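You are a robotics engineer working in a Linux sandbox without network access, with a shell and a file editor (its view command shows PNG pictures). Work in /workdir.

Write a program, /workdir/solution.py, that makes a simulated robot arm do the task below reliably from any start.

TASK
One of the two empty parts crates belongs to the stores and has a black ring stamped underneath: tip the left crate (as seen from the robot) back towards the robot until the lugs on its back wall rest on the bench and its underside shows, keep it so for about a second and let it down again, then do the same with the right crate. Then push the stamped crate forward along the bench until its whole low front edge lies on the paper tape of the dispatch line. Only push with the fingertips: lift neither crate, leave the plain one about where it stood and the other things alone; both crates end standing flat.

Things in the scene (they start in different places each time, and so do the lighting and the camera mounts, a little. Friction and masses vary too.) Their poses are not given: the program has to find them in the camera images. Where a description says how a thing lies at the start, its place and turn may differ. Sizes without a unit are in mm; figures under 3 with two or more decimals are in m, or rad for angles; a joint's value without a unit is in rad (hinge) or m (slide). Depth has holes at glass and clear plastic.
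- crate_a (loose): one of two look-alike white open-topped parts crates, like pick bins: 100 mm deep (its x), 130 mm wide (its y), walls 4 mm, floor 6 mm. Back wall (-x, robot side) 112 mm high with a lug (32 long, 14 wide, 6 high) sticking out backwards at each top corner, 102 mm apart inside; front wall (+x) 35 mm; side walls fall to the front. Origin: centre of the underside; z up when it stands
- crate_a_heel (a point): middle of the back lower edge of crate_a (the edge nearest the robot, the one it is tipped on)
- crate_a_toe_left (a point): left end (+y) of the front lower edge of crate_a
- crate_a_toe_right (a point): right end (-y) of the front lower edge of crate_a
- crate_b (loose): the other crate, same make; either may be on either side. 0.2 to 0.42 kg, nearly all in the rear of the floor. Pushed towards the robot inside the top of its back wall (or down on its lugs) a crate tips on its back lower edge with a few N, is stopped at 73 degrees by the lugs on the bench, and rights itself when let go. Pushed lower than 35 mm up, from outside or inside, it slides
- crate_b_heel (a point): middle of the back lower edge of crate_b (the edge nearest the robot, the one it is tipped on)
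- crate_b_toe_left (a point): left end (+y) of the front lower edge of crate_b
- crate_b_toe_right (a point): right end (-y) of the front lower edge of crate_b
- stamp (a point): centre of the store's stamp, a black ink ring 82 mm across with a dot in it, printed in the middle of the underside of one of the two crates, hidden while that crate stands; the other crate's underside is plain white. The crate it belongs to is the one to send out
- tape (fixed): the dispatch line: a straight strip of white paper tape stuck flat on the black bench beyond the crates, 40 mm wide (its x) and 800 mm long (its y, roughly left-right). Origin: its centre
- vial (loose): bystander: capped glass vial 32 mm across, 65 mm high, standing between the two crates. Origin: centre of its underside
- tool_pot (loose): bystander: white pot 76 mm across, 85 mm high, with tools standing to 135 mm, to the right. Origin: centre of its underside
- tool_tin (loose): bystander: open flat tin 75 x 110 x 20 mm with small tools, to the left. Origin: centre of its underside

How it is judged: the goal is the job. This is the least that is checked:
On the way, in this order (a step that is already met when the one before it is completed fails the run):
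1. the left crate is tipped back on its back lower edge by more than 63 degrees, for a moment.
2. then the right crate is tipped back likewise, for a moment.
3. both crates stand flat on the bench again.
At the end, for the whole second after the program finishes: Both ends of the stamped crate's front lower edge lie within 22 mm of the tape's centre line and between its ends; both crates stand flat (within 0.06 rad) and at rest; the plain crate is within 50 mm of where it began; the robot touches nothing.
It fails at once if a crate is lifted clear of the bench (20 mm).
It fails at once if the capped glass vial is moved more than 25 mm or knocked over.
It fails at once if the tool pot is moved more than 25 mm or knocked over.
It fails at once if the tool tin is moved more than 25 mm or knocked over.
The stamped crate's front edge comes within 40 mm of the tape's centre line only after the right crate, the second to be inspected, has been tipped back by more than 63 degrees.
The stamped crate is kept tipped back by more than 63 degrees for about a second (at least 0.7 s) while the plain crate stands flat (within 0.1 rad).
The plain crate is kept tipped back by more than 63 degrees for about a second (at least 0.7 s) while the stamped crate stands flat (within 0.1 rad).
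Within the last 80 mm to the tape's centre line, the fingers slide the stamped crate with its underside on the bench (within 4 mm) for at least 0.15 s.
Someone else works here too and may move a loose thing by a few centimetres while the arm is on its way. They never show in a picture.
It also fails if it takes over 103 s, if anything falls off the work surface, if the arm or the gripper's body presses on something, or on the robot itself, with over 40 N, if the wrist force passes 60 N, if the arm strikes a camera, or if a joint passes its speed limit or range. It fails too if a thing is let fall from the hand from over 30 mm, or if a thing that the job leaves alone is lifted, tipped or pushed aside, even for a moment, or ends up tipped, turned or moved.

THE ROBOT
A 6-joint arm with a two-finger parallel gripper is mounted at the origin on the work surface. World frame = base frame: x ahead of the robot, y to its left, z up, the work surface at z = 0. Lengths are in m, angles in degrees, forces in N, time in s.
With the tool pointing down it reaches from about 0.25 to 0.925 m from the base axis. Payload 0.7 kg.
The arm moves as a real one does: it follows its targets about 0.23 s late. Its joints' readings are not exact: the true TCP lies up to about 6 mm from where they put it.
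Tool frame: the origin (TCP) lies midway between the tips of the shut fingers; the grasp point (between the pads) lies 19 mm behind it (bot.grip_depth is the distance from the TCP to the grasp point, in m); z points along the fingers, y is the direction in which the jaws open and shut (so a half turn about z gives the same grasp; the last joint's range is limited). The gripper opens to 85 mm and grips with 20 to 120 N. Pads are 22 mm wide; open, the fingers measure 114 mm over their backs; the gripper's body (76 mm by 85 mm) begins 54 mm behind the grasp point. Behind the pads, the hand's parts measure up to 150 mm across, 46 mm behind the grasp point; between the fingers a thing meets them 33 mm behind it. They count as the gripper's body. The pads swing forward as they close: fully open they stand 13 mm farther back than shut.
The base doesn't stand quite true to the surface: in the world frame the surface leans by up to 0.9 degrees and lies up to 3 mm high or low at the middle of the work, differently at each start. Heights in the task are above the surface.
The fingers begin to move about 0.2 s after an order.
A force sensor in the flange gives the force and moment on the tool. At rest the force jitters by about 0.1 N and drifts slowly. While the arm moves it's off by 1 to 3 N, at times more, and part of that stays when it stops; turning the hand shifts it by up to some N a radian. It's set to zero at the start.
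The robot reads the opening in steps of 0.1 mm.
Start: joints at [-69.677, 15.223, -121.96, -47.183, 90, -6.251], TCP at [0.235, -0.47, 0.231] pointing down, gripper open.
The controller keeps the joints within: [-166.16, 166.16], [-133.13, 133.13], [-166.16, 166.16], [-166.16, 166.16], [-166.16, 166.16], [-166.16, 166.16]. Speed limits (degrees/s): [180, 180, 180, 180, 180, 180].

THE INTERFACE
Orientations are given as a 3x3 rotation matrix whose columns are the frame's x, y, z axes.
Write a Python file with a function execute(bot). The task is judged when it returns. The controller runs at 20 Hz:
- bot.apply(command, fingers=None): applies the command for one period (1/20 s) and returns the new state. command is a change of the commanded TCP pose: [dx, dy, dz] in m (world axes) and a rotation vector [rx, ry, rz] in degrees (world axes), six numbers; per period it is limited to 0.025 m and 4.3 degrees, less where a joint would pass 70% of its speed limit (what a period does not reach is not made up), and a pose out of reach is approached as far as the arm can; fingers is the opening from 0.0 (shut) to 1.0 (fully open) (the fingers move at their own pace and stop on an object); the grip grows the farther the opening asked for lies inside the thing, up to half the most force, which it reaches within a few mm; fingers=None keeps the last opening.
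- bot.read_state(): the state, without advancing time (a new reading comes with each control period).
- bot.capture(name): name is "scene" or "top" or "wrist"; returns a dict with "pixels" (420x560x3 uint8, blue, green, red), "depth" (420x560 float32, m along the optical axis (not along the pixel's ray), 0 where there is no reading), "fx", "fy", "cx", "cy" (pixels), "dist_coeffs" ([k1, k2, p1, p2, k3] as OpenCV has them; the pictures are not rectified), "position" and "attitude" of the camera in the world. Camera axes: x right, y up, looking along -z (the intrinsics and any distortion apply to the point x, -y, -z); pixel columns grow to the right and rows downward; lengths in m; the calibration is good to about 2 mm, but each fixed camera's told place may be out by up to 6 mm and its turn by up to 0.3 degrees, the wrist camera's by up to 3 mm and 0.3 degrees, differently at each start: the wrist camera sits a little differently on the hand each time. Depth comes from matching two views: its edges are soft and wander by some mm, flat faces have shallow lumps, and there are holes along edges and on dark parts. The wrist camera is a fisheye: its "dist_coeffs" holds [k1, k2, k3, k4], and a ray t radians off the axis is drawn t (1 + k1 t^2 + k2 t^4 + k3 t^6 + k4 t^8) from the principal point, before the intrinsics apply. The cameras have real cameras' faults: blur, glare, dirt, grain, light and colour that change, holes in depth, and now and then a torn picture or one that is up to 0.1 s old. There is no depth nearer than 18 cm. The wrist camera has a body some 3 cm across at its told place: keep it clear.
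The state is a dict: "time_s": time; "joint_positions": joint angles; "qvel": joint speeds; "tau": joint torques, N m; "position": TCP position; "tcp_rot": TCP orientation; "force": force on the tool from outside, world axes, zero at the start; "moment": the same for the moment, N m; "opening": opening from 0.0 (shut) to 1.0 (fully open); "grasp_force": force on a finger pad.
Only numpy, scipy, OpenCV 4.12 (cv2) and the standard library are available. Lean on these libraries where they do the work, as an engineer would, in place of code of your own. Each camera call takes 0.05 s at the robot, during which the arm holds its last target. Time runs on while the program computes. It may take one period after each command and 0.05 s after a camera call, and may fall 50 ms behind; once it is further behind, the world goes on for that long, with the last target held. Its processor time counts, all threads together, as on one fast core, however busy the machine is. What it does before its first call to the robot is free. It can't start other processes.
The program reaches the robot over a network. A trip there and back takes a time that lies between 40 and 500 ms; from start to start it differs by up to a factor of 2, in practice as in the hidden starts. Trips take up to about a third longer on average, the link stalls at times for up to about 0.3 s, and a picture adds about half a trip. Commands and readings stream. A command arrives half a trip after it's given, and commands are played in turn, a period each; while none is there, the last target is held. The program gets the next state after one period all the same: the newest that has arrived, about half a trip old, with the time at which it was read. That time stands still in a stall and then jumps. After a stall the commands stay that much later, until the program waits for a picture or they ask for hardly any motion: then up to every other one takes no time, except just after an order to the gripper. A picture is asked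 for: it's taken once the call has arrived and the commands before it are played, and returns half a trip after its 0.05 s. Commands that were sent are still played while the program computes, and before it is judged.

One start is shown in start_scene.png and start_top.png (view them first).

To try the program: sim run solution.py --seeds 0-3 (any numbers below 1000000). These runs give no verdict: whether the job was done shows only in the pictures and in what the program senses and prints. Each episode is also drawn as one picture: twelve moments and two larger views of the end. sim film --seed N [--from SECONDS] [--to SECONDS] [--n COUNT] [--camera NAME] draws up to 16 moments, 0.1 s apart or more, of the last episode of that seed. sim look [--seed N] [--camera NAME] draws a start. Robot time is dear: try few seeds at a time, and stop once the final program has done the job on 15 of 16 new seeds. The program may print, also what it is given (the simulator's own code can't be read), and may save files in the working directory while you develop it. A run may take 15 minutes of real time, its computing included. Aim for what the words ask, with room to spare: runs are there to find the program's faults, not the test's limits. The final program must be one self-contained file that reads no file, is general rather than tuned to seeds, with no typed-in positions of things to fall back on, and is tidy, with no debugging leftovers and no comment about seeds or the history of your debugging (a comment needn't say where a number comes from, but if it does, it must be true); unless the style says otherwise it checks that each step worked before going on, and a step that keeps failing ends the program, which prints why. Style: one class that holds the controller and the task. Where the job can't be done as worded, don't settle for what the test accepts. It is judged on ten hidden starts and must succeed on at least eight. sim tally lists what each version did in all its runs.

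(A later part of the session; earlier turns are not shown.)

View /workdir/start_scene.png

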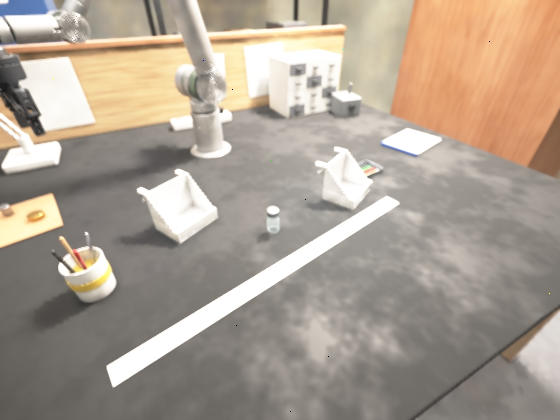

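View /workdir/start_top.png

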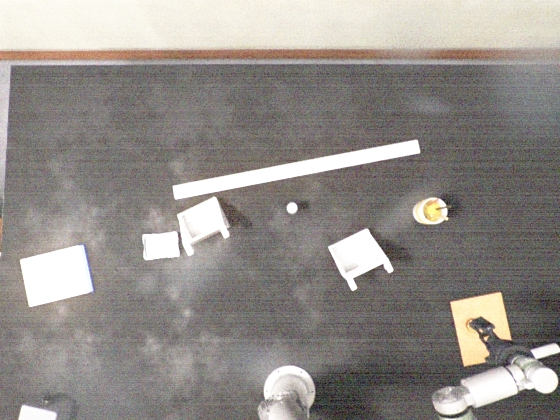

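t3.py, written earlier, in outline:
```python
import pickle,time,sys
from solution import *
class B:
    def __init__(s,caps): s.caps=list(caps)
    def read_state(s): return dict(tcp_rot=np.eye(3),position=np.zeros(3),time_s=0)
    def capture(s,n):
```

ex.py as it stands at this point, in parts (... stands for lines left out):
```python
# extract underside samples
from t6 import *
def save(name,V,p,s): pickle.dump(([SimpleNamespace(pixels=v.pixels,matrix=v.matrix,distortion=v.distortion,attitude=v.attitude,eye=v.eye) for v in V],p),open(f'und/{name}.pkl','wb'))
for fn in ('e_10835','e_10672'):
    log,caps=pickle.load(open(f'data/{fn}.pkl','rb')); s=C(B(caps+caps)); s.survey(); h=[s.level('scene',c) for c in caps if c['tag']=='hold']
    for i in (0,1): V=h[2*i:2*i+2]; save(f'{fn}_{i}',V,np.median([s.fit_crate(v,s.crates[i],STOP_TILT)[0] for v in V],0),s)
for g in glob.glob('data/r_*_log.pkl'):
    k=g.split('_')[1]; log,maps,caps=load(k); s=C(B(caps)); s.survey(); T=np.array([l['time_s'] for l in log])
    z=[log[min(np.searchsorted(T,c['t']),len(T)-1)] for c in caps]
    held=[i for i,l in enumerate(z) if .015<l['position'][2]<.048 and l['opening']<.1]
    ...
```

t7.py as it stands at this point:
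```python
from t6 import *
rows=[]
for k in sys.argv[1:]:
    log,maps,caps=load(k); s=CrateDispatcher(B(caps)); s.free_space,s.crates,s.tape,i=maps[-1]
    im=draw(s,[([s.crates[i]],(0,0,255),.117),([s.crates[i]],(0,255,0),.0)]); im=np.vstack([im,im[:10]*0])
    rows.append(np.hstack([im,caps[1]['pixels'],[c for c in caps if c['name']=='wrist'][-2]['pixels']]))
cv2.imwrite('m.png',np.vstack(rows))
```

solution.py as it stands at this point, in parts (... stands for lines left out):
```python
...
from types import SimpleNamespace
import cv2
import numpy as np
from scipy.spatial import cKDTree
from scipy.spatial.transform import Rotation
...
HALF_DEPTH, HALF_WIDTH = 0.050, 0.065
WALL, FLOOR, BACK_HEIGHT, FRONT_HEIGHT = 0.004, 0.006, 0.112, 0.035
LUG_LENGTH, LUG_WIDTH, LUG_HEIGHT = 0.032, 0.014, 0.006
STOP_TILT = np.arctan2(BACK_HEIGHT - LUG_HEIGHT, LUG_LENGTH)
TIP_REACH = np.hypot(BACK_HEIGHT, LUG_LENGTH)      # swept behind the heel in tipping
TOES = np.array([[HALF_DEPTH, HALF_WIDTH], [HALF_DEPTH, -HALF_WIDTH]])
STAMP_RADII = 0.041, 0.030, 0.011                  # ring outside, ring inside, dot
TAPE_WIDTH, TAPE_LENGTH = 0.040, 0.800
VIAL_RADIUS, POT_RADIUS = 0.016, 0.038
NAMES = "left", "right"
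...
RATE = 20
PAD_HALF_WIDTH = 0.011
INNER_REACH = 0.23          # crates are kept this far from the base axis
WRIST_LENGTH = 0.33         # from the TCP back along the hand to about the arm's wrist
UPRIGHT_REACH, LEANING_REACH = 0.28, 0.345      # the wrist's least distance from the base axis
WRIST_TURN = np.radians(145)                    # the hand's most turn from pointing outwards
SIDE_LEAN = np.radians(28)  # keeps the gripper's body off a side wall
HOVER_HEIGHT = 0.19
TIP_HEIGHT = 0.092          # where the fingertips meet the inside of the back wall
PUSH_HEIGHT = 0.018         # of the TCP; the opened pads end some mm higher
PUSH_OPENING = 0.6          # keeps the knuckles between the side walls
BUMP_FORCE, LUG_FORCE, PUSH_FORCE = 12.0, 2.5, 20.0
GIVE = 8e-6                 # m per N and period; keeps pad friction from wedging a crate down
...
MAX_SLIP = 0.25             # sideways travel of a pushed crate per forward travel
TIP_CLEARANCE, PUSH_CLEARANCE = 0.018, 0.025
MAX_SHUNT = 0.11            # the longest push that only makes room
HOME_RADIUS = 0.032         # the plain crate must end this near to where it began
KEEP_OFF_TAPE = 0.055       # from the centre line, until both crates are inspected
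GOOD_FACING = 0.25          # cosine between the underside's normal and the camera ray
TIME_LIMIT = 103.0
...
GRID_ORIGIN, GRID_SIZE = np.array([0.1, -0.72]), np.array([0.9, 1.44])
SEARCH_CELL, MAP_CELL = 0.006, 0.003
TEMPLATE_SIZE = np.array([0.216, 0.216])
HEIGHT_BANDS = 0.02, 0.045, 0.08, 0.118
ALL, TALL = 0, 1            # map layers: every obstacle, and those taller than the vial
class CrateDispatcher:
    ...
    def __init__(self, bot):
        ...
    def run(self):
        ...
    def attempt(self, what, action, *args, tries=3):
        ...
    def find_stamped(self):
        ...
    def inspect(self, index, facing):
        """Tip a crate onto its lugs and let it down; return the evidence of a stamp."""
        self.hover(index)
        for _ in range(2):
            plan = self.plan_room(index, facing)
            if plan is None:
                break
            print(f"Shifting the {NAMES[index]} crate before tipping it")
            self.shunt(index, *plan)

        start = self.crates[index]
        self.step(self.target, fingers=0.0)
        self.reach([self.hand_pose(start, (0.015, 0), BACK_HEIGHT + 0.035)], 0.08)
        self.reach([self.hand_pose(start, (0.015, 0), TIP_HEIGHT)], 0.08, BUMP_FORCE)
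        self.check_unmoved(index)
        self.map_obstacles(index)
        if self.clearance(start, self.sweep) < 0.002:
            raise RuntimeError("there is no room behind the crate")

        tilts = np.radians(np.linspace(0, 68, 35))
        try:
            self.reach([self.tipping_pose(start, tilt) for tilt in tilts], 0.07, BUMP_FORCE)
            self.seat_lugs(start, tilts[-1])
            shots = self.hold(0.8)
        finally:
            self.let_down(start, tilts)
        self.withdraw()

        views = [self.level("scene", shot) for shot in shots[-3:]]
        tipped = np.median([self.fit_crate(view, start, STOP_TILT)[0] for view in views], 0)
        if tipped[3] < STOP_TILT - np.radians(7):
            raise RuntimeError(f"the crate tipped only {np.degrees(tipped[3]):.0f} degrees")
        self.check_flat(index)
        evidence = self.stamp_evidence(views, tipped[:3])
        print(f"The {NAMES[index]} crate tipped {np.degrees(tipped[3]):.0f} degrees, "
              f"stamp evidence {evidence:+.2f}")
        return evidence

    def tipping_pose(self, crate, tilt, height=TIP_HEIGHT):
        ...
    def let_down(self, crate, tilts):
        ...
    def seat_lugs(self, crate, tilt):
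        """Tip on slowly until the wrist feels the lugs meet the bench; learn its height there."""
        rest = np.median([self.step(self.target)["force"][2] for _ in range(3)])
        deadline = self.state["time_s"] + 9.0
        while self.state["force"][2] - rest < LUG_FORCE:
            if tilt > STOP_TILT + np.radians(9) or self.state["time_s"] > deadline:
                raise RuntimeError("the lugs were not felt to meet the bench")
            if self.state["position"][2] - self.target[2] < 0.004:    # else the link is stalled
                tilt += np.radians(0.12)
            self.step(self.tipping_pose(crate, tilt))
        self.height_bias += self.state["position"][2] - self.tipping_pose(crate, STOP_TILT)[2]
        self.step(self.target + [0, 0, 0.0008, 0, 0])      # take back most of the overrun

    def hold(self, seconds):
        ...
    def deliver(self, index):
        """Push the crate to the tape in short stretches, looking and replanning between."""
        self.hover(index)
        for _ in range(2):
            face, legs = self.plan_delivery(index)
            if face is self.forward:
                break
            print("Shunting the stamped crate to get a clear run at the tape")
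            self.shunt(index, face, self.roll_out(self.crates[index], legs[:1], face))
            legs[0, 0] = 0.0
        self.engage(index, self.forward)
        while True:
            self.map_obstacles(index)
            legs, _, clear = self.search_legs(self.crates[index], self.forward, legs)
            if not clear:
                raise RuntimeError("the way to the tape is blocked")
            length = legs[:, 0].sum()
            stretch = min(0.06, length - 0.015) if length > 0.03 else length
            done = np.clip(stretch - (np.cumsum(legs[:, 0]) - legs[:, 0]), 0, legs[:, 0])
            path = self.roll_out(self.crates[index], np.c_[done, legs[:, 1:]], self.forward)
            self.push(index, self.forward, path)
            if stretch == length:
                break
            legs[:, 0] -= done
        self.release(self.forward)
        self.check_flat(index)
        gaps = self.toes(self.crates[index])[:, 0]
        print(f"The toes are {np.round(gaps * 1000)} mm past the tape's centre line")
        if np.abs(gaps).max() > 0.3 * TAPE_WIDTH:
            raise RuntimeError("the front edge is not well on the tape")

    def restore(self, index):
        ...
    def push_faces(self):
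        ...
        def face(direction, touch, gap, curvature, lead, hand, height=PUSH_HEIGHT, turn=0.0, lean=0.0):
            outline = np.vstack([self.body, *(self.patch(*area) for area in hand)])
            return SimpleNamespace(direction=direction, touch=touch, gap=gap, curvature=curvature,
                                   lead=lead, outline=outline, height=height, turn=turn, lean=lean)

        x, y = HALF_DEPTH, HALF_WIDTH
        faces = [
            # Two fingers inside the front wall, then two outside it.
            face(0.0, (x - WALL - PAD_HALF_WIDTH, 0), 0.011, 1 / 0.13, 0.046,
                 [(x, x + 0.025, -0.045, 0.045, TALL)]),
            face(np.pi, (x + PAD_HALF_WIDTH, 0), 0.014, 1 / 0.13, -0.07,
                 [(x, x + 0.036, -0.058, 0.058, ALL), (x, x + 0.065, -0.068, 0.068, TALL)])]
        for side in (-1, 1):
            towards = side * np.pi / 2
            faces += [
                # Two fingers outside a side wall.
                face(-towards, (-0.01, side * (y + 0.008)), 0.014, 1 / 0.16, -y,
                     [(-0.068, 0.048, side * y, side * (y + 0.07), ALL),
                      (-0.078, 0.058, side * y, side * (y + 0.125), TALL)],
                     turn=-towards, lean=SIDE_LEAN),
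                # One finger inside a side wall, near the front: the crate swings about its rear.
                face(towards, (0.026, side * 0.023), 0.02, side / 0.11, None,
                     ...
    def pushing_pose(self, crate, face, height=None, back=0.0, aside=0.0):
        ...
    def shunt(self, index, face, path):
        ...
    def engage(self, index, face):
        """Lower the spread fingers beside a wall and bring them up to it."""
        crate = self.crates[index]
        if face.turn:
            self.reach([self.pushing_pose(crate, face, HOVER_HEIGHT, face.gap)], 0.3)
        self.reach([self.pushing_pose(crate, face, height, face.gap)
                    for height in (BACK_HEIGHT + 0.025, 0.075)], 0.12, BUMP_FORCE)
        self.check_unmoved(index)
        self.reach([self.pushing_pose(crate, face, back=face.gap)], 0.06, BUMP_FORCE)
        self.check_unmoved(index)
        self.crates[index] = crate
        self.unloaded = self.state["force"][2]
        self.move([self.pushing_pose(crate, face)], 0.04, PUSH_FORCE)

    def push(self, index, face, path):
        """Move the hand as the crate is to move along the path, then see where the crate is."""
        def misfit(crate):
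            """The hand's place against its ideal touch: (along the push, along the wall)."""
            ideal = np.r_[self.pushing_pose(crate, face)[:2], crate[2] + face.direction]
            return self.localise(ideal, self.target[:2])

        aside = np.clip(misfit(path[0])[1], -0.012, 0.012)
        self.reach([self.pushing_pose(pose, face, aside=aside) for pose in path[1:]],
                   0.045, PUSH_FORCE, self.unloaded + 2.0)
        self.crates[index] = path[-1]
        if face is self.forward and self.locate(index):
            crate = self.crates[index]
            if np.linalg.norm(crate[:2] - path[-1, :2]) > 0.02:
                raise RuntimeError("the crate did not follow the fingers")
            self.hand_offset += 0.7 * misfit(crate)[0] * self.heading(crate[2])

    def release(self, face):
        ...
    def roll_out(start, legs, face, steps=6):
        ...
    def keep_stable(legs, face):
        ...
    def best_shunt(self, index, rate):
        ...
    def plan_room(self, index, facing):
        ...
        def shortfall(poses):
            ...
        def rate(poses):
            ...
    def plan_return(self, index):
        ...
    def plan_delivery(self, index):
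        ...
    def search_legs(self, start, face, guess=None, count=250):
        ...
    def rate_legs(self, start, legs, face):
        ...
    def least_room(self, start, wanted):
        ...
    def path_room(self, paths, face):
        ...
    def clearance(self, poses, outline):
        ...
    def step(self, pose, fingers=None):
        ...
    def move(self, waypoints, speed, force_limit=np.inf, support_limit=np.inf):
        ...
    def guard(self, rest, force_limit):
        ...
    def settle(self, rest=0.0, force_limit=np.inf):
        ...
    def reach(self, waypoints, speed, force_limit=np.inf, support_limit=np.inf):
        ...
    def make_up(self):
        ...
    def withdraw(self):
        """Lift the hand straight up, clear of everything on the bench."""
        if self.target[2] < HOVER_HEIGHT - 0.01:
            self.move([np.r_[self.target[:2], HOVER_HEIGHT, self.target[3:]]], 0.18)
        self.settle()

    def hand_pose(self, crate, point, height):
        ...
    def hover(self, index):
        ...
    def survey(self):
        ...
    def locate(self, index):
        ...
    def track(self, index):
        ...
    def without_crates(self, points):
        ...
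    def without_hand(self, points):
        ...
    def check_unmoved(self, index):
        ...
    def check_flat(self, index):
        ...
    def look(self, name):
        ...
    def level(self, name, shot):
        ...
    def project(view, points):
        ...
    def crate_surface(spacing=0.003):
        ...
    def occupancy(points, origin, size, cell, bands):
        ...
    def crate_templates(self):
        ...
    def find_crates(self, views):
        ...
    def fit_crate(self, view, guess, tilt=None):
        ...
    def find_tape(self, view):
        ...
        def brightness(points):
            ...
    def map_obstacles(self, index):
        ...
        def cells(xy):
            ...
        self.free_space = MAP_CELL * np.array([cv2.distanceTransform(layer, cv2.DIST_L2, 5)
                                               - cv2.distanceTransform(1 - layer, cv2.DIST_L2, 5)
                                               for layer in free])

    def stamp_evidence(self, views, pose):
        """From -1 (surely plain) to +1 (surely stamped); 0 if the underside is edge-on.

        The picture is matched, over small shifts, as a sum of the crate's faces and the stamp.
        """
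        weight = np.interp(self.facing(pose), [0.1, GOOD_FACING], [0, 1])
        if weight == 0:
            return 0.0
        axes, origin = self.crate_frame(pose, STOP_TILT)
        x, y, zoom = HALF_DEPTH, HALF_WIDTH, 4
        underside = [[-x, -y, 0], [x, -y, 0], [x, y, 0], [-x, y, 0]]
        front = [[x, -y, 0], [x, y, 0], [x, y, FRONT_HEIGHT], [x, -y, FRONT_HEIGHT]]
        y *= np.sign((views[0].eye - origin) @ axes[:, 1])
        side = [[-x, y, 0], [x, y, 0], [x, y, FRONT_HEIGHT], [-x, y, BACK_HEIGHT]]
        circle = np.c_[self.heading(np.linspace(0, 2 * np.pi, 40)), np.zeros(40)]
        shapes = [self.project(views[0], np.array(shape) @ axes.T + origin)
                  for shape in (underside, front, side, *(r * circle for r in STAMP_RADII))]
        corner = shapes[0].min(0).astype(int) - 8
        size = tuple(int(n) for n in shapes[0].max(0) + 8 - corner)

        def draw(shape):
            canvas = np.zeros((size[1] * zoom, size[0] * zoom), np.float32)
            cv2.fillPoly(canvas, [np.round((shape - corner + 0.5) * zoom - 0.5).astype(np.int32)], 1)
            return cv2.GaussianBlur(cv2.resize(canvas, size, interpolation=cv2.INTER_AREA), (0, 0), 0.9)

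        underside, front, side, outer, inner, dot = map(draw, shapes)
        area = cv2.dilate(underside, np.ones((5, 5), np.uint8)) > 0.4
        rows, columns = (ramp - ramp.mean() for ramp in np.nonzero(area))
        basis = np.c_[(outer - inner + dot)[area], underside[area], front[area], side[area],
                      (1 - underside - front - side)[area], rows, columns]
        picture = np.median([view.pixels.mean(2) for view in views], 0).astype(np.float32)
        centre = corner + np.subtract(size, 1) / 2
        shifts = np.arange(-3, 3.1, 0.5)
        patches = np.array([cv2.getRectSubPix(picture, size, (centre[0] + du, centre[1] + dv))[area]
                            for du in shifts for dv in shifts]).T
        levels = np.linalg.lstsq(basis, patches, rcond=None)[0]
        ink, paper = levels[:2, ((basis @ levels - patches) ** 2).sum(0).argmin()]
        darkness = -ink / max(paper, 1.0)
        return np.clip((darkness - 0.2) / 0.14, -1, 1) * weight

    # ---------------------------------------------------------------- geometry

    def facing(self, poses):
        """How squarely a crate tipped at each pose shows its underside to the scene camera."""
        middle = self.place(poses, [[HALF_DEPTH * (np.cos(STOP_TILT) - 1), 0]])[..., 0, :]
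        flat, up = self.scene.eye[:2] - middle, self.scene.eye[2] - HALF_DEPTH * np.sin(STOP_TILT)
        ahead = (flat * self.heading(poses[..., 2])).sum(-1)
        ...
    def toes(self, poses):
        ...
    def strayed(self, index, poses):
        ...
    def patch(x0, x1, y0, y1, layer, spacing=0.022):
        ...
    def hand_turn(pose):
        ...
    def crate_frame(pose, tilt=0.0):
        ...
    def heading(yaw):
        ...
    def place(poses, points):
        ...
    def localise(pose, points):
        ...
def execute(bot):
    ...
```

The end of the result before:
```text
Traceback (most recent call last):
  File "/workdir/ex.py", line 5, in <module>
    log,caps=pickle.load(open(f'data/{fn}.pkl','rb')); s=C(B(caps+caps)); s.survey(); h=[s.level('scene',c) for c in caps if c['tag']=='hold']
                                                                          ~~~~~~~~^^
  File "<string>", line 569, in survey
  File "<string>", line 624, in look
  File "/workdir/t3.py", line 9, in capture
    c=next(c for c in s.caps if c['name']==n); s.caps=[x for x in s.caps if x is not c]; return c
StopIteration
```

```bash
cd /workdir; sed -i 's/B(caps+caps)/B(caps+[dict(caps[1])])/' ex.py; python3 ex.py; python3 det.py
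```

```text
r_108001_0  0.13 -0.03 (-0.12  0.22) |  0.03 ( 0.01  0.14) |  0.00 ( 0.00  0.02) |  0.12 (  nan   nan)
e_10835_0   0.17  0.32 ( 0.29  0.46) |  0.25 (-0.00  0.37) |  0.14 ( 0.07  0.15) |  0.63 ( 0.52  0.64)
e_10835_1   0.18 -0.01 (-0.08  0.04) |  0.01 (-0.06  0.05) |  0.07 ( 0.05  0.09) |  0.42 ( 0.31  0.45)
r_108001_1  0.26  0.56 ( 0.40  0.59) |  0.57 ( 0.47  0.57) |  0.38 ( 0.26  0.42) |  0.83 ( 0.79  0.85)
r_107276_1  0.27  0.13 ( 0.12  0.35) |  0.33 ( 0.01  0.41) |  0.26 ( 0.18  0.27) |  0.76 ( 0.71  0.78)
e_10672_0   0.37 -0.05 (-0.06 -0.02) | -0.04 (-0.05 -0.01) |  0.00 ( 0.00  0.01) |  0.32 ( 0.28  0.55)
e_10672_1   0.37  0.62 ( 0.56  0.66) |  0.62 ( 0.56  0.66) |  0.45 ( 0.39  0.48) |  0.93 ( 0.89  0.93)
r_107276_2  0.38  0.36 ( 0.22  0.32) |  0.35 ( 0.30  0.37) |  0.24 ( 0.16  0.25) |  0.82 ( 0.77  0.83)
r_109173_1  0.48 -0.05 (-0.06  0.02) | -0.03 (-0.04  0.02) |  0.03 ( 0.02  0.04) |  0.24 ( 0.21  0.33)
/workdir/det.py:32: RuntimeWarning: invalid value encountered in divide
  amp=t@P/(t@t); corr=t@P/np.linalg.norm(t)/np.linalg.norm(P,axis=0); k=corr.argmax()
```

```bash
cd /workdir; cat > ed.py <<'E'
s=open('solution.py').read()
def rep(a,b):
    global s
    assert s.count(a)==1,a
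    s=s.replace(a,b)
def cut(a,b,new):
    global s
    i=s.index(a); j=s.index(b,i); s=s[:i]+new+s[j:]
rep('side / 0.11','side / 0.1')
cut('        The picture is matched, over small','    # ---------------------------------------------------------------- geometry','''        The thin dark lines on the underside are matched, over small shifts, against the stamp.
        """
        weight = np.interp(self.facing(pose), [0.1, GOOD_FACING], [0, 1])
        if weight == 0:
            return 0.0
        axes, origin = self.crate_frame(pose, STOP_TILT)
        circle = self.heading(np.linspace(0, 2 * np.pi, 40))
        shapes = [self.project(views[0], shape @ axes[:, :2].T + origin)
                  for shape in (np.r_[TOES, -TOES], *(radius * circle for radius in STAMP_RADII))]
        corner, zoom = shapes[0].min(0).astype(int) - 4, 4
        size = tuple(int(n) for n in shapes[0].max(0) + 4 - corner)

        def draw(shape):
            canvas = np.zeros((size[1] * zoom, size[0] * zoom), np.float32)
            cv2.fillPoly(canvas, [np.round((shape - corner + 0.5) * zoom - 0.5).astype(np.int32)], 1)
            return cv2.GaussianBlur(cv2.resize(canvas, size, interpolation=cv2.INTER_AREA), (0, 0), 0.9)

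        def sample(image, shift):
            centre = corner + np.subtract(size, 1) / 2 + shift
            return cv2.getRectSubPix(image, size, tuple(centre))[underside > 0.6]

        underside, outer, inner, dot = map(draw, shapes)
        stamp = (outer - inner + dot)[underside > 0.6]
        stamp -= stamp.mean()
        picture = np.median([view.pixels.mean(2) for view in views], 0).astype(np.float32)
        picture = cv2.GaussianBlur(picture, (0, 0), 0.6)
        disc = cv2.getStructuringElement(cv2.MORPH_ELLIPSE, (7, 7))
        lines = cv2.morphologyEx(picture, cv2.MORPH_BLACKHAT, disc)
        shifts = np.arange(-3, 3.1, 0.5)
        patches = np.array([sample(lines, (du, dv)) for du in shifts for dv in shifts])
        patches = (patches - patches.mean(1, keepdims=True)) / max(np.median(sample(picture, 0)), 1)
        match = np.maximum(patches @ stamp, 0)
        darkness = match / (stamp @ stamp)
        likeness = match / (np.linalg.norm(stamp) * np.linalg.norm(patches, axis=1) + 1e-9)
        return weight * np.interp((darkness * likeness).max(), [0.02, 0.11], [-1, 1])

''')
open('solution.py','w').write(s)
E
python3 ed.py; cat > det2.py <<'E'
from t3 import *
import glob
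s=CrateDispatcher(B([]))
for g in sorted(glob.glob('und/*')):
    V,p=pickle.load(open(g,'rb')); s.scene=V[0]; print(g,round(s.facing(p[:3]),2),round(s.stamp_evidence(V,p[:3]),2))
E
python3 det2.py; sim run solution.py --seeds 202 | grep -v drawn;  sim run solution.py --seeds 300-307 | grep -v drawn
```

```text
und/e_10672_0.pkl 0.37 -1.0
und/e_10672_1.pkl 0.37 1.0
und/e_10835_0.pkl 0.17 0.27
und/e_10835_1.pkl 0.18 -0.4
und/r_107276_0.pkl -0.07 0.0
und/r_107276_1.pkl 0.27 1.0
und/r_107276_2.pkl 0.38 1.0
und/r_108001_0.pkl 0.13 -0.22
und/r_108001_1.pkl 0.26 1.0
und/r_109173_0.pkl -0.23 0.0
und/r_109173_1.pkl 0.48 -1.0
seed 202: ran (84.85 s, 0.94 s of it while the program computed)
  peaks (forces smoothed over 0.04 s; joint_speed as a share of its limit): {'wrist_N': 12.89, 'joint_speed': 0.43}
  printed:
    The left crate tipped 73 degrees, stamp evidence +0.00
    Shifting the right crate before tipping it
    The right crate tipped 74 degrees, stamp evidence +0.59
    The right crate is the stamped one
    Shunting the stamped crate to get a clear run at the tape
    The toes are [ 1. -1.] mm past the tape's centre line
    The plain crate stands 6 mm from where it began
    Done
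1 run
seed 300: ran (93.54 s, 0.56 s of it while the program computed)
  peaks (forces smoothed over 0.04 s; joint_speed as a share of its limit): {'wrist_N': 14.62, 'joint_speed': 0.43}; upsets: ['crate_a was moved 15 mm at 7.9 s']
  printed:
    Shifting the left crate before tipping it
    The left crate tipped 73 degrees, stamp evidence +0.00
    Shifting the right crate before tipping it
    The right crate tipped 73 degrees, stamp evidence +1.00
    The right crate is the stamped one
    The toes are [2. 0.] mm past the tape's centre line
    The plain crate stands 16 mm from where it began
    Done
seed 301: ran (55.08 s, 0.47 s of it while the program computed)
  peaks (forces smoothed over 0.04 s; joint_speed as a share of its limit): {'wrist_N': 13.8, 'joint_speed': 0.19}; upsets: ['crate_a was moved 23 mm at 21.0 s']
  printed:
    The left crate tipped 73 degrees, stamp evidence -0.36
    The right crate tipped 73 degrees, stamp evidence -0.51
    The right crate tipped 73 degrees, stamp evidence -0.53
    Stopped: the pictures do not tell which crate is stamped
seed 302: ran (25.82 s, 0.54 s of it while the program computed)
  peaks (forces smoothed over 0.04 s; joint_speed as a share of its limit): {'wrist_N': 0.98, 'joint_speed': 0.18}; upsets: ['crate_a was moved 35 mm at 3.9 s']
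  printed:
    Trouble tipping the left crate: there is no room behind the crate
    Trouble tipping the left crate: there is no room behind the crate
    Trouble tipping the left crate: there is no room behind the crate
    Stopped: tipping the left crate failed 3 times
seed 303: ran (72.19 s, 1.24 s of it while the program computed)
  peaks (forces smoothed over 0.04 s; joint_speed as a share of its limit): {'wrist_N': 12.48, 'joint_speed': 0.41}
  printed:
    The left crate tipped 74 degrees, stamp evidence +0.00
    The right crate tipped 74 degrees, stamp evidence +1.00
    The right crate is the stamped one
    Shunting the stamped crate to get a clear run at the tape
    The toes are [ 1. -1.] mm past the tape's centre line
    The plain crate stands 1 mm from where it began
    Done
seed 304: ran (61.78 s, 0.33 s of it while the program computed)
  peaks (forces smoothed over 0.04 s; joint_speed as a share of its limit): {'wrist_N': 12.7, 'joint_speed': 0.24}
  printed:
    The left crate tipped 72 degrees, stamp evidence +0.00
    The right crate tipped 73 degrees, stamp evidence -1.00
    The left crate is the stamped one
    The toes are [  9. -10.] mm past the tape's centre line
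    The plain crate stands 6 mm from where it began
    Done
seed 305: ran (58.45 s, 0.74 s of it while the program computed)
  peaks (forces smoothed over 0.04 s; joint_speed as a share of its limit): {'wrist_N': 13.95, 'joint_speed': 0.2}; upsets: ['crate_a was moved 32 mm at 2.1 s']
  printed:
    The left crate tipped 74 degrees, stamp evidence +0.00
    The right crate tipped 72 degrees, stamp evidence +1.00
    The right crate is the stamped one
    The toes are [ 0. -0.] mm past the tape's centre line
    The plain crate stands 1 mm from where it began
    Done
seed 306: ran (100.62 s, 1.02 s of it while the program computed)
  peaks (forces smoothed over 0.04 s; joint_speed as a share of its limit): {'wrist_N': 11.93, 'joint_speed': 0.36}; upsets: ['crate_a was moved 31 mm at 2.8 s']
  printed:
    Shifting the left crate before tipping it
    The left crate tipped 73 degrees, stamp evidence -1.00
    The right crate tipped 72 degrees, stamp evidence +1.00
    The right crate is the stamped one
    Shunting the stamped crate to get a clear run at the tape
    The toes are [ 1. -1.] mm past the tape's centre line
    The plain crate stands 15 mm from where it began
    Done
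seed 307: ran (72.03 s, 0.4 s of it while the program computed)
  peaks (forces smoothed over 0.04 s; joint_speed as a share of its limit): {'wrist_N': 12.7, 'joint_speed': 0.41}
  printed:
    Shifting the left crate before tipping it
    The left crate tipped 72 degrees, stamp evidence -0.34
    The right crate tipped 73 degrees, stamp evidence +1.00
    The right crate is the stamped one
    The toes are [ 2. -1.] mm past the tape's centre line
    The plain crate stands 21 mm from where it began
    Done
8 run
```

```bash
cd /workdir; cat solution.py wrap.txt > dbg.py; mkdir -p old; mv data/r_* old/; sim run dbg.py --seeds 301,302,304,306 | grep -v drawn; sed -i 's/s.free_space,s.crates,s.tape,i=maps\[-1\]/s.free_space,s.crates,s.tape,i=maps[0]; s.free_space=s.free_space[0]/' t7.py; sed -i 's/^src=.*/src=open("solution.py").read()/' t6.py; python3 ex.py; python3 t7.py $(ls data/r_*_log.pkl | cut -d_ -f2); ls data/r_*log*; python3 det2.py
cat > show.py <<'E'
from t3 import *
import glob
s=CrateDispatcher(B([])); ims=[]
for g in sorted(glob.glob('und/*')):
    V,p=pickle.load(open(g,'rb')); s.scene=V[0]
    if s.facing(p[:3])<.1: continue
    R,o=s.crate_frame(p,STOP_TILT); q=s.project(V[0],np.r_[TOES,-TOES]@R[:,:2].T+o); c=q.mean(0).astype(int)
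    im=np.median([v.pixels for v in V],0).astype('u1')[c[1]-35:c[1]+35,c[0]-35:c[0]+35]; im=cv2.resize(im,None,fx=4,fy=4,interpolation=cv2.INTER_CUBIC)
    for a in q: cv2.circle(im,tuple(int(b) for b in (a-c+35.5)*4),2,(0,0,255),-1)
    cv2.putText(im,'%s %.2f %.2f'%(g[4:-4],s.facing(p[:3]),s.stamp_evidence(V,p[:3])),(3,15),0,.5,(0,255,0)); ims.append(im)
ims+=[ims[0]*0]*(-len(ims)%6); cv2.imwrite('a.png',np.vstack([np.hstack(ims[i:i+6]) for i in range(0,len(ims),6)]))
E
python3 show.py
```

View /workdir/m.png

View /workdir/a.png

```text
seed 301: ran (55.73 s, 0.8 s of it while the program computed)
  peaks (forces smoothed over 0.04 s; joint_speed as a share of its limit): {'wrist_N': 11.98, 'joint_speed': 0.19}; upsets: ['crate_a was moved 23 mm at 21.3 s']
  printed:
     t 4.4 hover 0 [510.  143.3  35.2] off [-4.7 -3. ] room 57 58
     t 16.0 hold Fz 4.2 10.8 z 26.9
    The left crate tipped 74 degrees, stamp evidence -0.43
     t 23.4 hover 1 [ 577.1 -153.    32.2] off [-4.  -2.5] room 94 87
     t 34.5 hold Fz 3.9 10.7 z 26.9
    The right crate tipped 73 degrees, stamp evidence -0.55
     t 39.3 hover 1 [ 573.6 -155.2   32.1] off [-3.6 -2.5] room 100 89
     t 50.1 hold Fz 4.1 9.7 z 27.1
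    The right crate tipped 72 degrees, stamp evidence -0.32
    Stopped: the pictures do not tell which crate is stamped
    file 111026
    force jumps [15, 16, 17, 34, 35, 49, 50, 51]
seed 302: ran (25.46 s, 0.45 s of it while the program computed)
  peaks (forces smoothed over 0.04 s; joint_speed as a share of its limit): {'wrist_N': 1.03, 'joint_speed': 0.18}; upsets: ['crate_a was moved 35 mm at 3.6 s']
  printed:
     t 5.9 hover 0 [585.2 109.2  22.7] off [-5.9 -2.5] room 3 -6
    Trouble tipping the left crate: there is no room behind the crate
     t 12.1 hover 0 [584.9 109.3  22.9] off [-5.4 -2.8] room 3 -6
    Trouble tipping the left crate: there is no room behind the crate
     t 18.3 hover 0 [584.9 108.5  21.6] off [-5.6 -2. ] room -3 -6
    Trouble tipping the left crate: there is no room behind the crate
    Stopped: tipping the left crate failed 3 times
    file 106570
    force jumps []
seed 304: ran (62.64 s, 0.93 s of it while the program computed)
  peaks (forces smoothed over 0.04 s; joint_speed as a share of its limit): {'wrist_N': 12.36, 'joint_speed': 0.24}
  printed:
     t 4.9 hover 0 [438.9 302.1  42.1] off [-1.4  6.5] room 70 93
     t 16.1 hold Fz 5.7 12.2 z 28.5
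    The left crate tipped 73 degrees, stamp evidence +0.00
     t 23.2 hover 1 [ 557.7 -302.     9.5] off [-0.3  9. ] room 43 48
     t 34.6 hold Fz 5.2 11.0 z 28.7
    The right crate tipped 73 degrees, stamp evidence -1.00
    The left crate is the stamped one
     t 41.4 hover 0 [433.9 297.4  40.3] off [-1.   6.5] room 74 97
     t 51.0 push 0 0.046 [ 59.4  14.5 -26.4] err [ 0.3  4.2 -1.7] room 53 to [493.3 311.9  14. ] F [3.3 3.2 5.6]
     t 54.4 push 0 0.046 [ 60.7 -11.   -8.7] err [-0.3  0.4 -0.3] room 69 to [554.3 305.1   3.6] F [2.1 1.4 2.2]
     t 55.9 push 0 0.046 [17.  -2.7  3.6] err [ 0.6 -0.3 -1. ] room 78 to [571.  302.8   6.9] F [0.8 0.8 0.9]
     t 57.5 push 0 0.046 [14.7 -0.6  3.8] err [-0.3  0.8 -1.3] room 83 to [586.3 301.9   9.6] F [1.1 0.9 2.4]
    The toes are [ 8. -8.] mm past the tape's centre line
    The plain crate stands 1 mm from where it began
    Done
    file 109764
    force jumps [15, 16, 17, 34, 35, 36]
seed 306: ran (101.45 s, 2.06 s of it while the program computed)
  peaks (forces smoothed over 0.04 s; joint_speed as a share of its limit): {'wrist_N': 12.85, 'joint_speed': 0.37}; upsets: ['crate_a was moved 31 mm at 2.7 s']
  printed:
     t 4.5 hover 0 [517.6 129.9  36.9] off [0.1 4.2] room 61 -23
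    Shifting the left crate before tipping it
     t 13.8 push 180 -0.07 [-44.9 -26.3 -23. ] err [0. 0. 0.] room 22 to [472.7 103.7  13.9] F [2.1 2.3 1.7]
     t 17.3 hover 0 [471.6 102.1  14.5] off [0.7 4.1] room 19 15
     t 28.4 hold Fz 5.8 12.4 z 29.3
    The left crate tipped 74 degrees, stamp evidence -1.00
     t 34.2 hover 1 [428.2 -72.5  40.9] off [1.5 5.8] room 12 27
     t 45.4 hold Fz 5.9 11.7 z 29.2
    The right crate tipped 74 degrees, stamp evidence +1.00
    The right crate is the stamped one
     t 50.4 hover 1 [427.8 -72.3  41.1] off [1.2 5.4] room 12 27
    Shunting the stamped crate to get a clear run at the tape
     t 62.0 push -90 None [ 24.7 -67.4 -42.1] err [0. 0. 0.] room 55 to [ 452.5 -139.8   -0.9] F [3.2 5.9 5.6]
     t 65.3 hover 1 [ 460.1 -133.4   -4.3] off [0.1 4.9] room 47 64
     t 73.2 push 0 0.046 [59.6 -7.1 -3.1] err [-0.  -1.5  0.3] room 44 to [ 519.7 -140.5   -7.4] F [7.3 1.4 9.2]
     t 75.9 push 0 0.046 [59.6 -6.9  7.9] err [-0.9  1.4 -1.7] room 45 to [ 579.3 -148.9    0.8] F [1.6 1.2 2.1]
     t 79.0 push 0 0.046 [59.5  6.7 12.7] err [-0.9  0.9 -0.3] room 50 to [ 637.9 -140.8   11.8] F [1.9 1.1 2.2]
     t 80.9 push 0 0.046 [27.1  5.8  4. ] err [-0.3 -0.6 -0.9] room 60 to [ 664.1 -134.1   15.5] F [1.2 1.2 1.5]
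     t 82.4 push 0 0.046 [15.   3.8  2.7] err [-0.7  0.8 -0.6] room 65 to [ 678.8 -130.9   17.3] F [2.  1.4 3. ]
    The toes are [ 0. -0.] mm past the tape's centre line
     t 87.7 hover 0 [468.  100.8  13.6] off [0.2 4.5] room 57 62
     t 95.4 push 0 0.046 [39.9 17.2 -8.6] err [-0.9  0.8  0.1] room 61 to [507.9 118.    5. ] F [5.4 3.3 7.5]
     t 98.9 hover 0 [507.1 119.1   4.6] off [0.6 3.5] room 60 61
    The plain crate stands 15 mm from where it began
    Done
    file 108260
    force jumps [28, 29, 45, 46, 72, 94, 95]
4 run
data/r_106570_log.pkl
data/r_108260_log.pkl
data/r_109764_log.pkl
data/r_111026_log.pkl
und/e_10672_0.pkl 0.37 -1.0
und/e_10672_1.pkl 0.37 1.0
und/e_10835_0.pkl 0.17 0.27
und/e_10835_1.pkl 0.18 -0.4
und/r_107276_0.pkl -0.07 0.0
und/r_107276_1.pkl 0.27 1.0
und/r_107276_2.pkl 0.38 1.0
und/r_108001_0.pkl 0.13 -0.22
und/r_108001_1.pkl 0.26 1.0
und/r_108260_0.pkl 0.45 -1.0
und/r_108260_1.pkl 0.31 1.0
und/r_109173_0.pkl -0.23 0.0
und/r_109173_1.pkl 0.48 -1.0
und/r_109764_0.pkl 0.0 0.0
und/r_109764_1.pkl 0.56 -1.0
und/r_111026_0.pkl 0.17 -0.44
und/r_111026_1.pkl 0.38 -0.53
und/r_111026_2.pkl 0.38 -0.32
Traceback (most recent call last):
  File "/workdir/ex.py", line 12, in <module>
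    V=[s.level('scene',caps[i]) for i in grp[-3:]]; l=z[grp[-1]]; R=l['tcp_rot']; yaw=np.arctan2(R[1,0],R[0,0]); g=np.r_[l['position'][:2]+.126*s.heading(yaw),yaw]
                                                        ~~~^^^^
IndexError: index -1 is out of bounds for axis 0 with size 0
```

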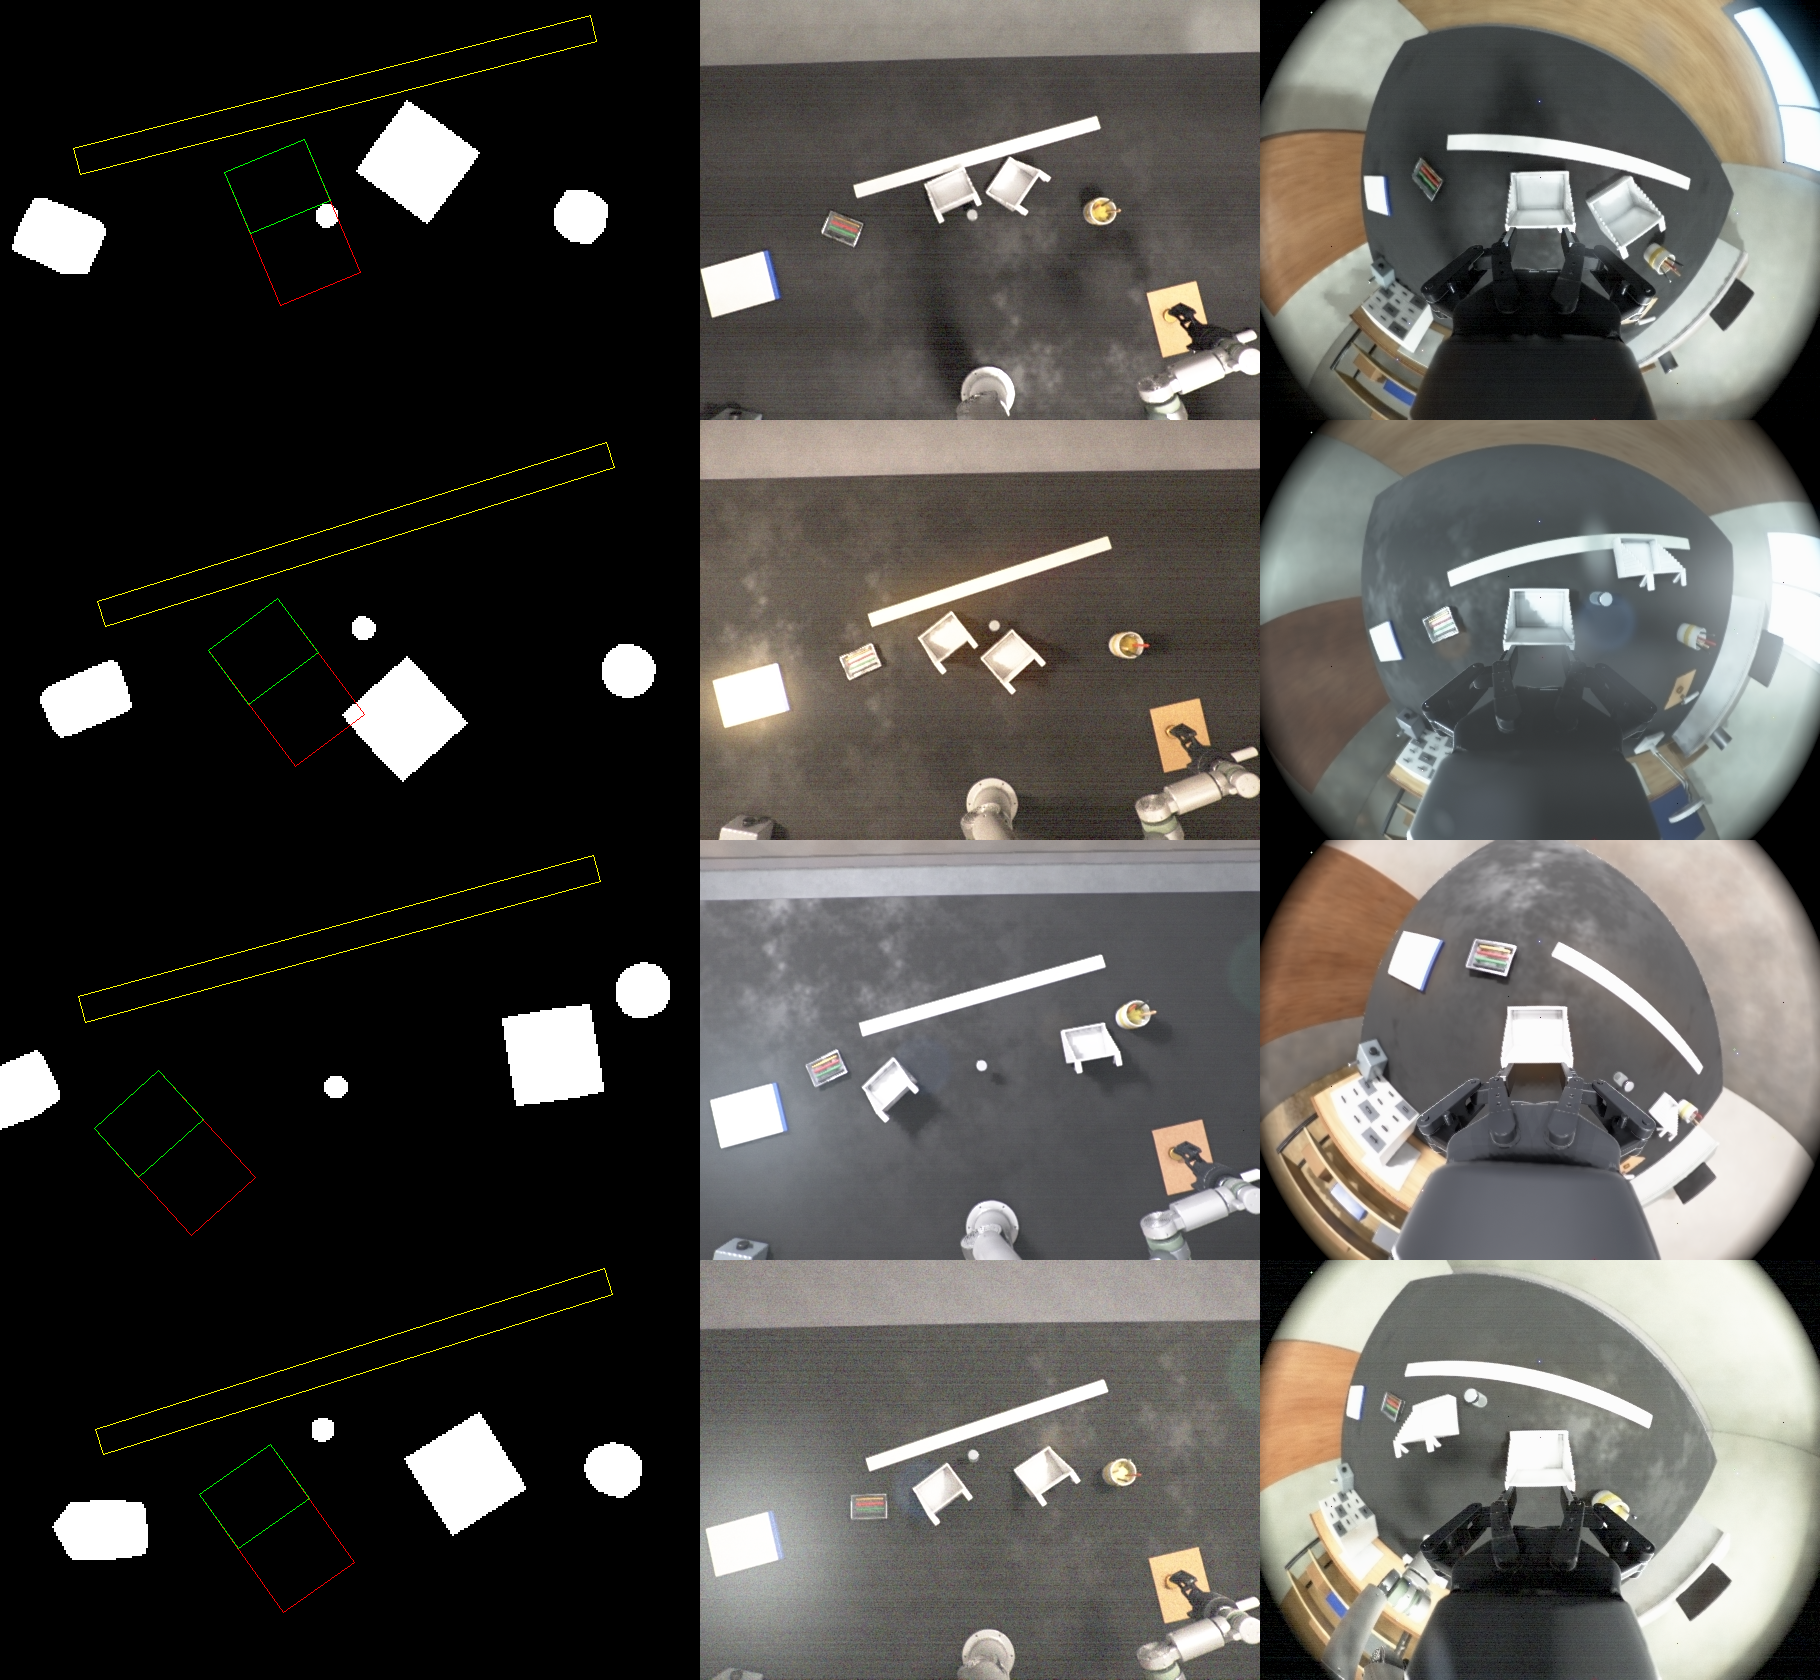

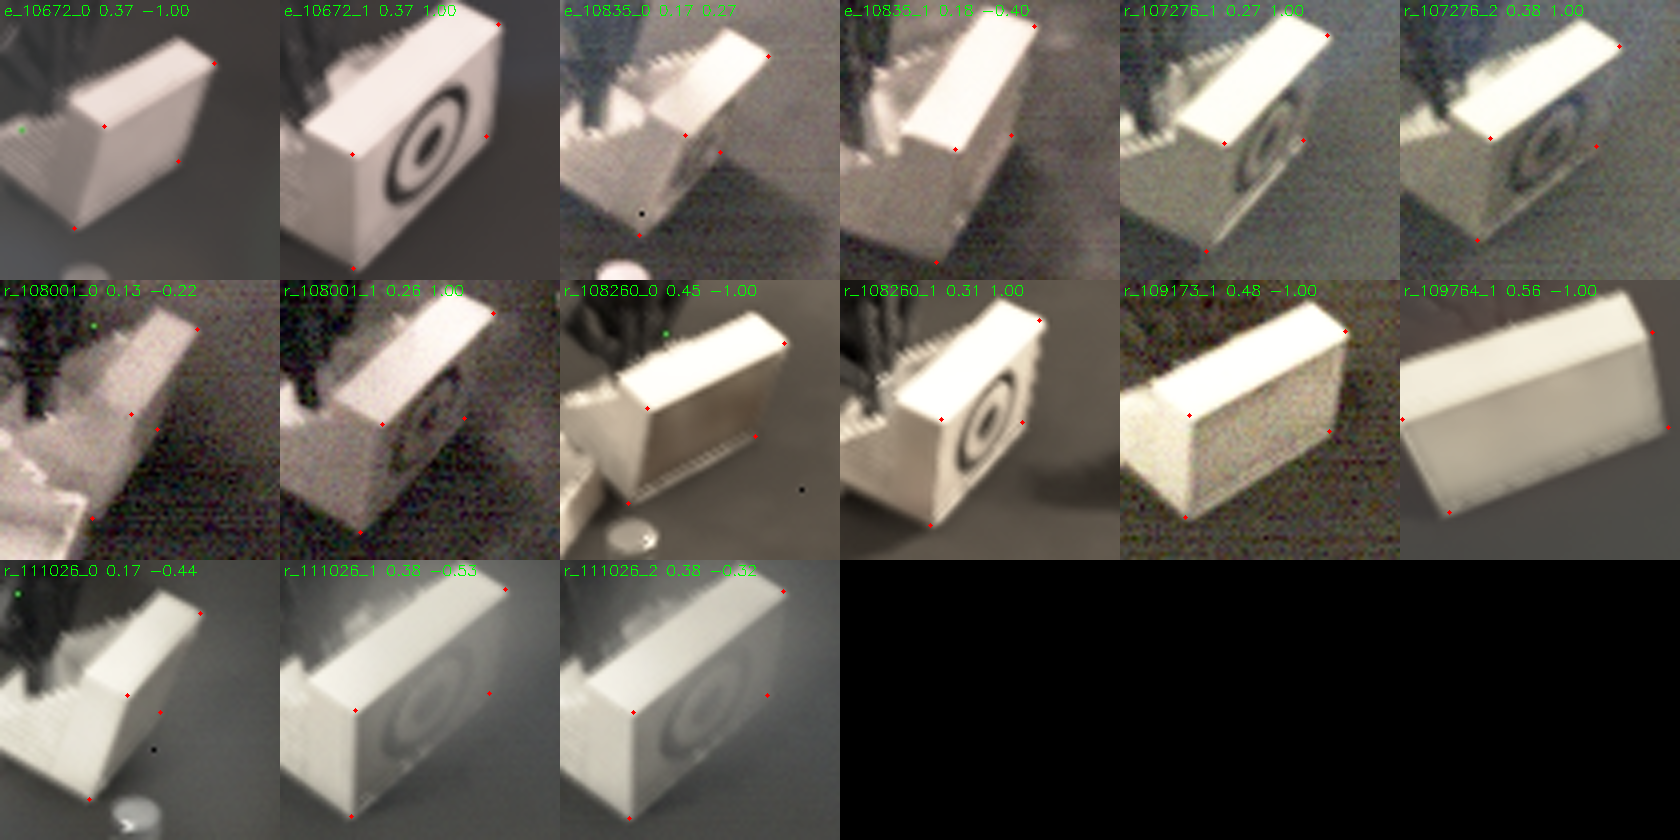

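```bash
cd /workdir; cat > ed.py <<'E'
s=open('solution.py').read()
def rep(a,b):
    global s
    assert s.count(a)==1,a
    s=s.replace(a,b)
def cut(a,b,new):
    global s
    i=s.index(a); j=s.index(b,i); s=s[:i]+new+s[j:]
cut('        match = np.maximum','    # ---------------------------------------------------------------- geometry','''        # Shape decides, as a smudged lens leaves little contrast; the floor mutes mere grain.
        likeness = (patches * stamp).mean(1) / (stamp.std() * np.hypot(patches.std(1), 0.006))
        return weight * np.interp(likeness.max(), [0.4, 0.7], [-1, 1])

''')
cut('        self.reach([self.hand_pose(start, (0.015, 0), BACK','        self.check_unmoved','''        self.reach([self.hand_pose(start, (0.015, 0), height)
                    for height in (BACK_HEIGHT + 0.035, TIP_HEIGHT)], 0.08, BUMP_FORCE)
''')
rep('np.linspace(0, 68, 35)','np.linspace(0, 69, 35)')
rep('np.radians(0.12)','np.radians(0.14)')
rep('min(0.06, length','min(0.085, length')
rep('0.045, PUSH_FORCE','0.055, PUSH_FORCE')
rep('''self.target[3:]]], 0.18)
        self.settle()
''','''self.target[3:]]], 0.18)
''')
open('solution.py','w').write(s)
E
python3 ed.py; cat > det2.py <<'E'
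from t3 import *
import glob,copy
src=open('solution.py').read().replace('return weight * np.interp(likeness.max(), [0.4, 0.7], [-1, 1])','return likeness.max()'); ns={}; exec(src,ns)
s=ns['CrateDispatcher'](B([])); r=np.random.default_rng(0); out=[]
for g in sorted(glob.glob('und/*')):
    V,p=pickle.load(open(g,'rb')); s.scene=V[0]; fa=s.facing(p[:3])
    if fa<.12: continue
    A=[]
    for n in range(25):
        W=copy.deepcopy(V); b=r.uniform(.01,.8); nz=r.uniform(0,3); h=r.uniform(.6,1)
        for v in W: v.pixels=cv2.GaussianBlur(v.pixels.astype('f4'),(0,0),b)*h+(1-h)*130+r.normal(0,nz,v.pixels.shape)
        A.append(s.stamp_evidence(W,p[:3]+r.normal(0,[.0015,.0015,.015])))
    out.append('%.2f %s facing %.2f (%.2f %.2f)'%(s.stamp_evidence(V,p[:3]),g,fa,min(A),max(A)))
print('\n'.join(sorted(out)))
E
python3 det2.py
```

```text
0.05 und/r_111026_0.pkl facing 0.17 (0.01 0.20)
0.07 und/r_108001_0.pkl facing 0.13 (-0.01 0.17)
0.10 und/e_10672_0.pkl facing 0.37 (0.03 0.16)
0.11 und/r_109764_1.pkl facing 0.56 (0.07 0.16)
0.18 und/r_108260_0.pkl facing 0.45 (0.01 0.22)
0.24 und/r_109173_1.pkl facing 0.48 (0.20 0.30)
0.42 und/e_10835_1.pkl facing 0.18 (0.37 0.44)
0.62 und/e_10835_0.pkl facing 0.17 (0.47 0.62)
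0.68 und/r_111026_1.pkl facing 0.38 (0.58 0.69)
0.72 und/r_111026_2.pkl facing 0.38 (0.59 0.72)
0.76 und/r_107276_1.pkl facing 0.27 (0.69 0.79)
0.82 und/r_107276_2.pkl facing 0.38 (0.78 0.84)
0.83 und/r_108001_1.pkl facing 0.26 (0.77 0.85)
0.89 und/r_108260_1.pkl facing 0.31 (0.83 0.89)
0.93 und/e_10672_1.pkl facing 0.37 (0.87 0.93)
```

```bash
cd /workdir; sed -i 's/\[0.4, 0.7\], \[-1, 1\]/[0.32, 0.62], [-1, 1]/' solution.py; sim run solution.py --seeds 301 | grep -v drawn;  sim run solution.py --seeds 400-407 | grep -v drawn
```

```text
seed 301: ran (50.5 s, 1.62 s of it while the program computed)
  peaks (forces smoothed over 0.04 s; joint_speed as a share of its limit): {'wrist_N': 13.11, 'joint_speed': 0.19}; upsets: ['crate_a was moved 23 mm at 19.7 s']
  printed:
    The left crate tipped 73 degrees, stamp evidence -0.38
    The right crate tipped 72 degrees, stamp evidence +1.00
    The right crate is the stamped one
    The toes are [ 1. -1.] mm past the tape's centre line
    The plain crate stands 6 mm from where it began
    Done
1 run
seed 400: ran (45.37 s, 0.64 s of it while the program computed)
  peaks (forces smoothed over 0.04 s; joint_speed as a share of its limit): {'wrist_N': 12.19, 'joint_speed': 0.19}
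  printed:
    The left crate tipped 74 degrees, stamp evidence +0.00
    The right crate tipped 72 degrees, stamp evidence -0.97
    The left crate is the stamped one
    The toes are [ 1. -2.] mm past the tape's centre line
    The plain crate stands 0 mm from where it began
    Done
seed 401: ran (63.87 s, 1.42 s of it while the program computed)
  peaks (forces smoothed over 0.04 s; joint_speed as a share of its limit): {'wrist_N': 12.8, 'joint_speed': 0.45}; upsets: ['crate_a was moved 19 mm at 4.6 s']
  printed:
    The left crate tipped 72 degrees, stamp evidence +0.00
    The right crate tipped 72 degrees, stamp evidence -1.00
    The left crate is the stamped one
    Shunting the stamped crate to get a clear run at the tape
    The toes are [2. 0.] mm past the tape's centre line
    The plain crate stands 0 mm from where it began
    Done
seed 402: ran (52.34 s, 0.38 s of it while the program computed)
  peaks (forces smoothed over 0.04 s; joint_speed as a share of its limit): {'wrist_N': 14.95, 'joint_speed': 0.22}; upsets: ['crate_a was moved 20 mm at 2.7 s']
  printed:
    The left crate tipped 75 degrees, stamp evidence +0.00
    The right crate tipped 73 degrees, stamp evidence +1.00
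    The right crate is the stamped one
    The toes are [0. 0.] mm past the tape's centre line
    The plain crate stands 3 mm from where it began
    Done
seed 403: ran (76.65 s, 1.18 s of it while the program computed)
  peaks (forces smoothed over 0.04 s; joint_speed as a share of its limit): {'wrist_N': 16.45, 'joint_speed': 0.21}; upsets: ['crate_a was moved 28 mm at 4.3 s']
  printed:
    Trouble tipping the left crate: the crate has been moved
    The left crate tipped 73 degrees, stamp evidence +0.00
    Shifting the right crate before tipping it
    The right crate tipped 74 degrees, stamp evidence -1.00
    The left crate is the stamped one
    Shunting the stamped crate to get a clear run at the tape
    The toes are [-0. -0.] mm past the tape's centre line
    The plain crate stands 11 mm from where it began
    Done
seed 404: ran (54.86 s, 0.98 s of it while the program computed)
  peaks (forces smoothed over 0.04 s; joint_speed as a share of its limit): {'wrist_N': 14.97, 'joint_speed': 0.23}; upsets: ['crate_a was moved 27 mm at 4.0 s']
  printed:
    The left crate tipped 73 degrees, stamp evidence -0.03
    The right crate tipped 73 degrees, stamp evidence -1.00
    The left crate is the stamped one
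    Shunting the stamped crate to get a clear run at the tape
    The toes are [4. 3.] mm past the tape's centre line
    The plain crate stands 1 mm from where it began
    Done
seed 405: ran (57.31 s, 0.25 s of it while the program computed)
  peaks (forces smoothed over 0.04 s; joint_speed as a share of its limit): {'wrist_N': 13.53, 'joint_speed': 0.23}
  printed:
    The left crate tipped 74 degrees, stamp evidence +0.00
    Shifting the right crate before tipping it
    The right crate tipped 73 degrees, stamp evidence -1.00
    The left crate is the stamped one
    The toes are [ 2. -3.] mm past the tape's centre line
    The plain crate stands 22 mm from where it began
    Done
seed 406: ran (60.11 s, 1.47 s of it while the program computed)
  peaks (forces smoothed over 0.04 s; joint_speed as a share of its limit): {'wrist_N': 12.29, 'joint_speed': 0.43}
  printed:
    The left crate tipped 73 degrees, stamp evidence +0.00
    The right crate tipped 74 degrees, stamp evidence -1.00
    The left crate is the stamped one
    Shunting the stamped crate to get a clear run at the tape
    The toes are [ 2. -2.] mm past the tape's centre line
    The plain crate stands 0 mm from where it began
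    Done
seed 407: ran (73.75 s, 1.13 s of it while the program computed)
  peaks (forces smoothed over 0.04 s; joint_speed as a share of its limit): {'wrist_N': 13.52, 'joint_speed': 0.42}
  printed:
    The left crate tipped 73 degrees, stamp evidence +0.00
    Shifting the right crate before tipping it
    The right crate tipped 75 degrees, stamp evidence -1.00
    The left crate is the stamped one
    Shunting the stamped crate to get a clear run at the tape
    The toes are [3. 1.] mm past the tape's centre line
    The plain crate stands 10 mm from where it began
    Done
8 run
```

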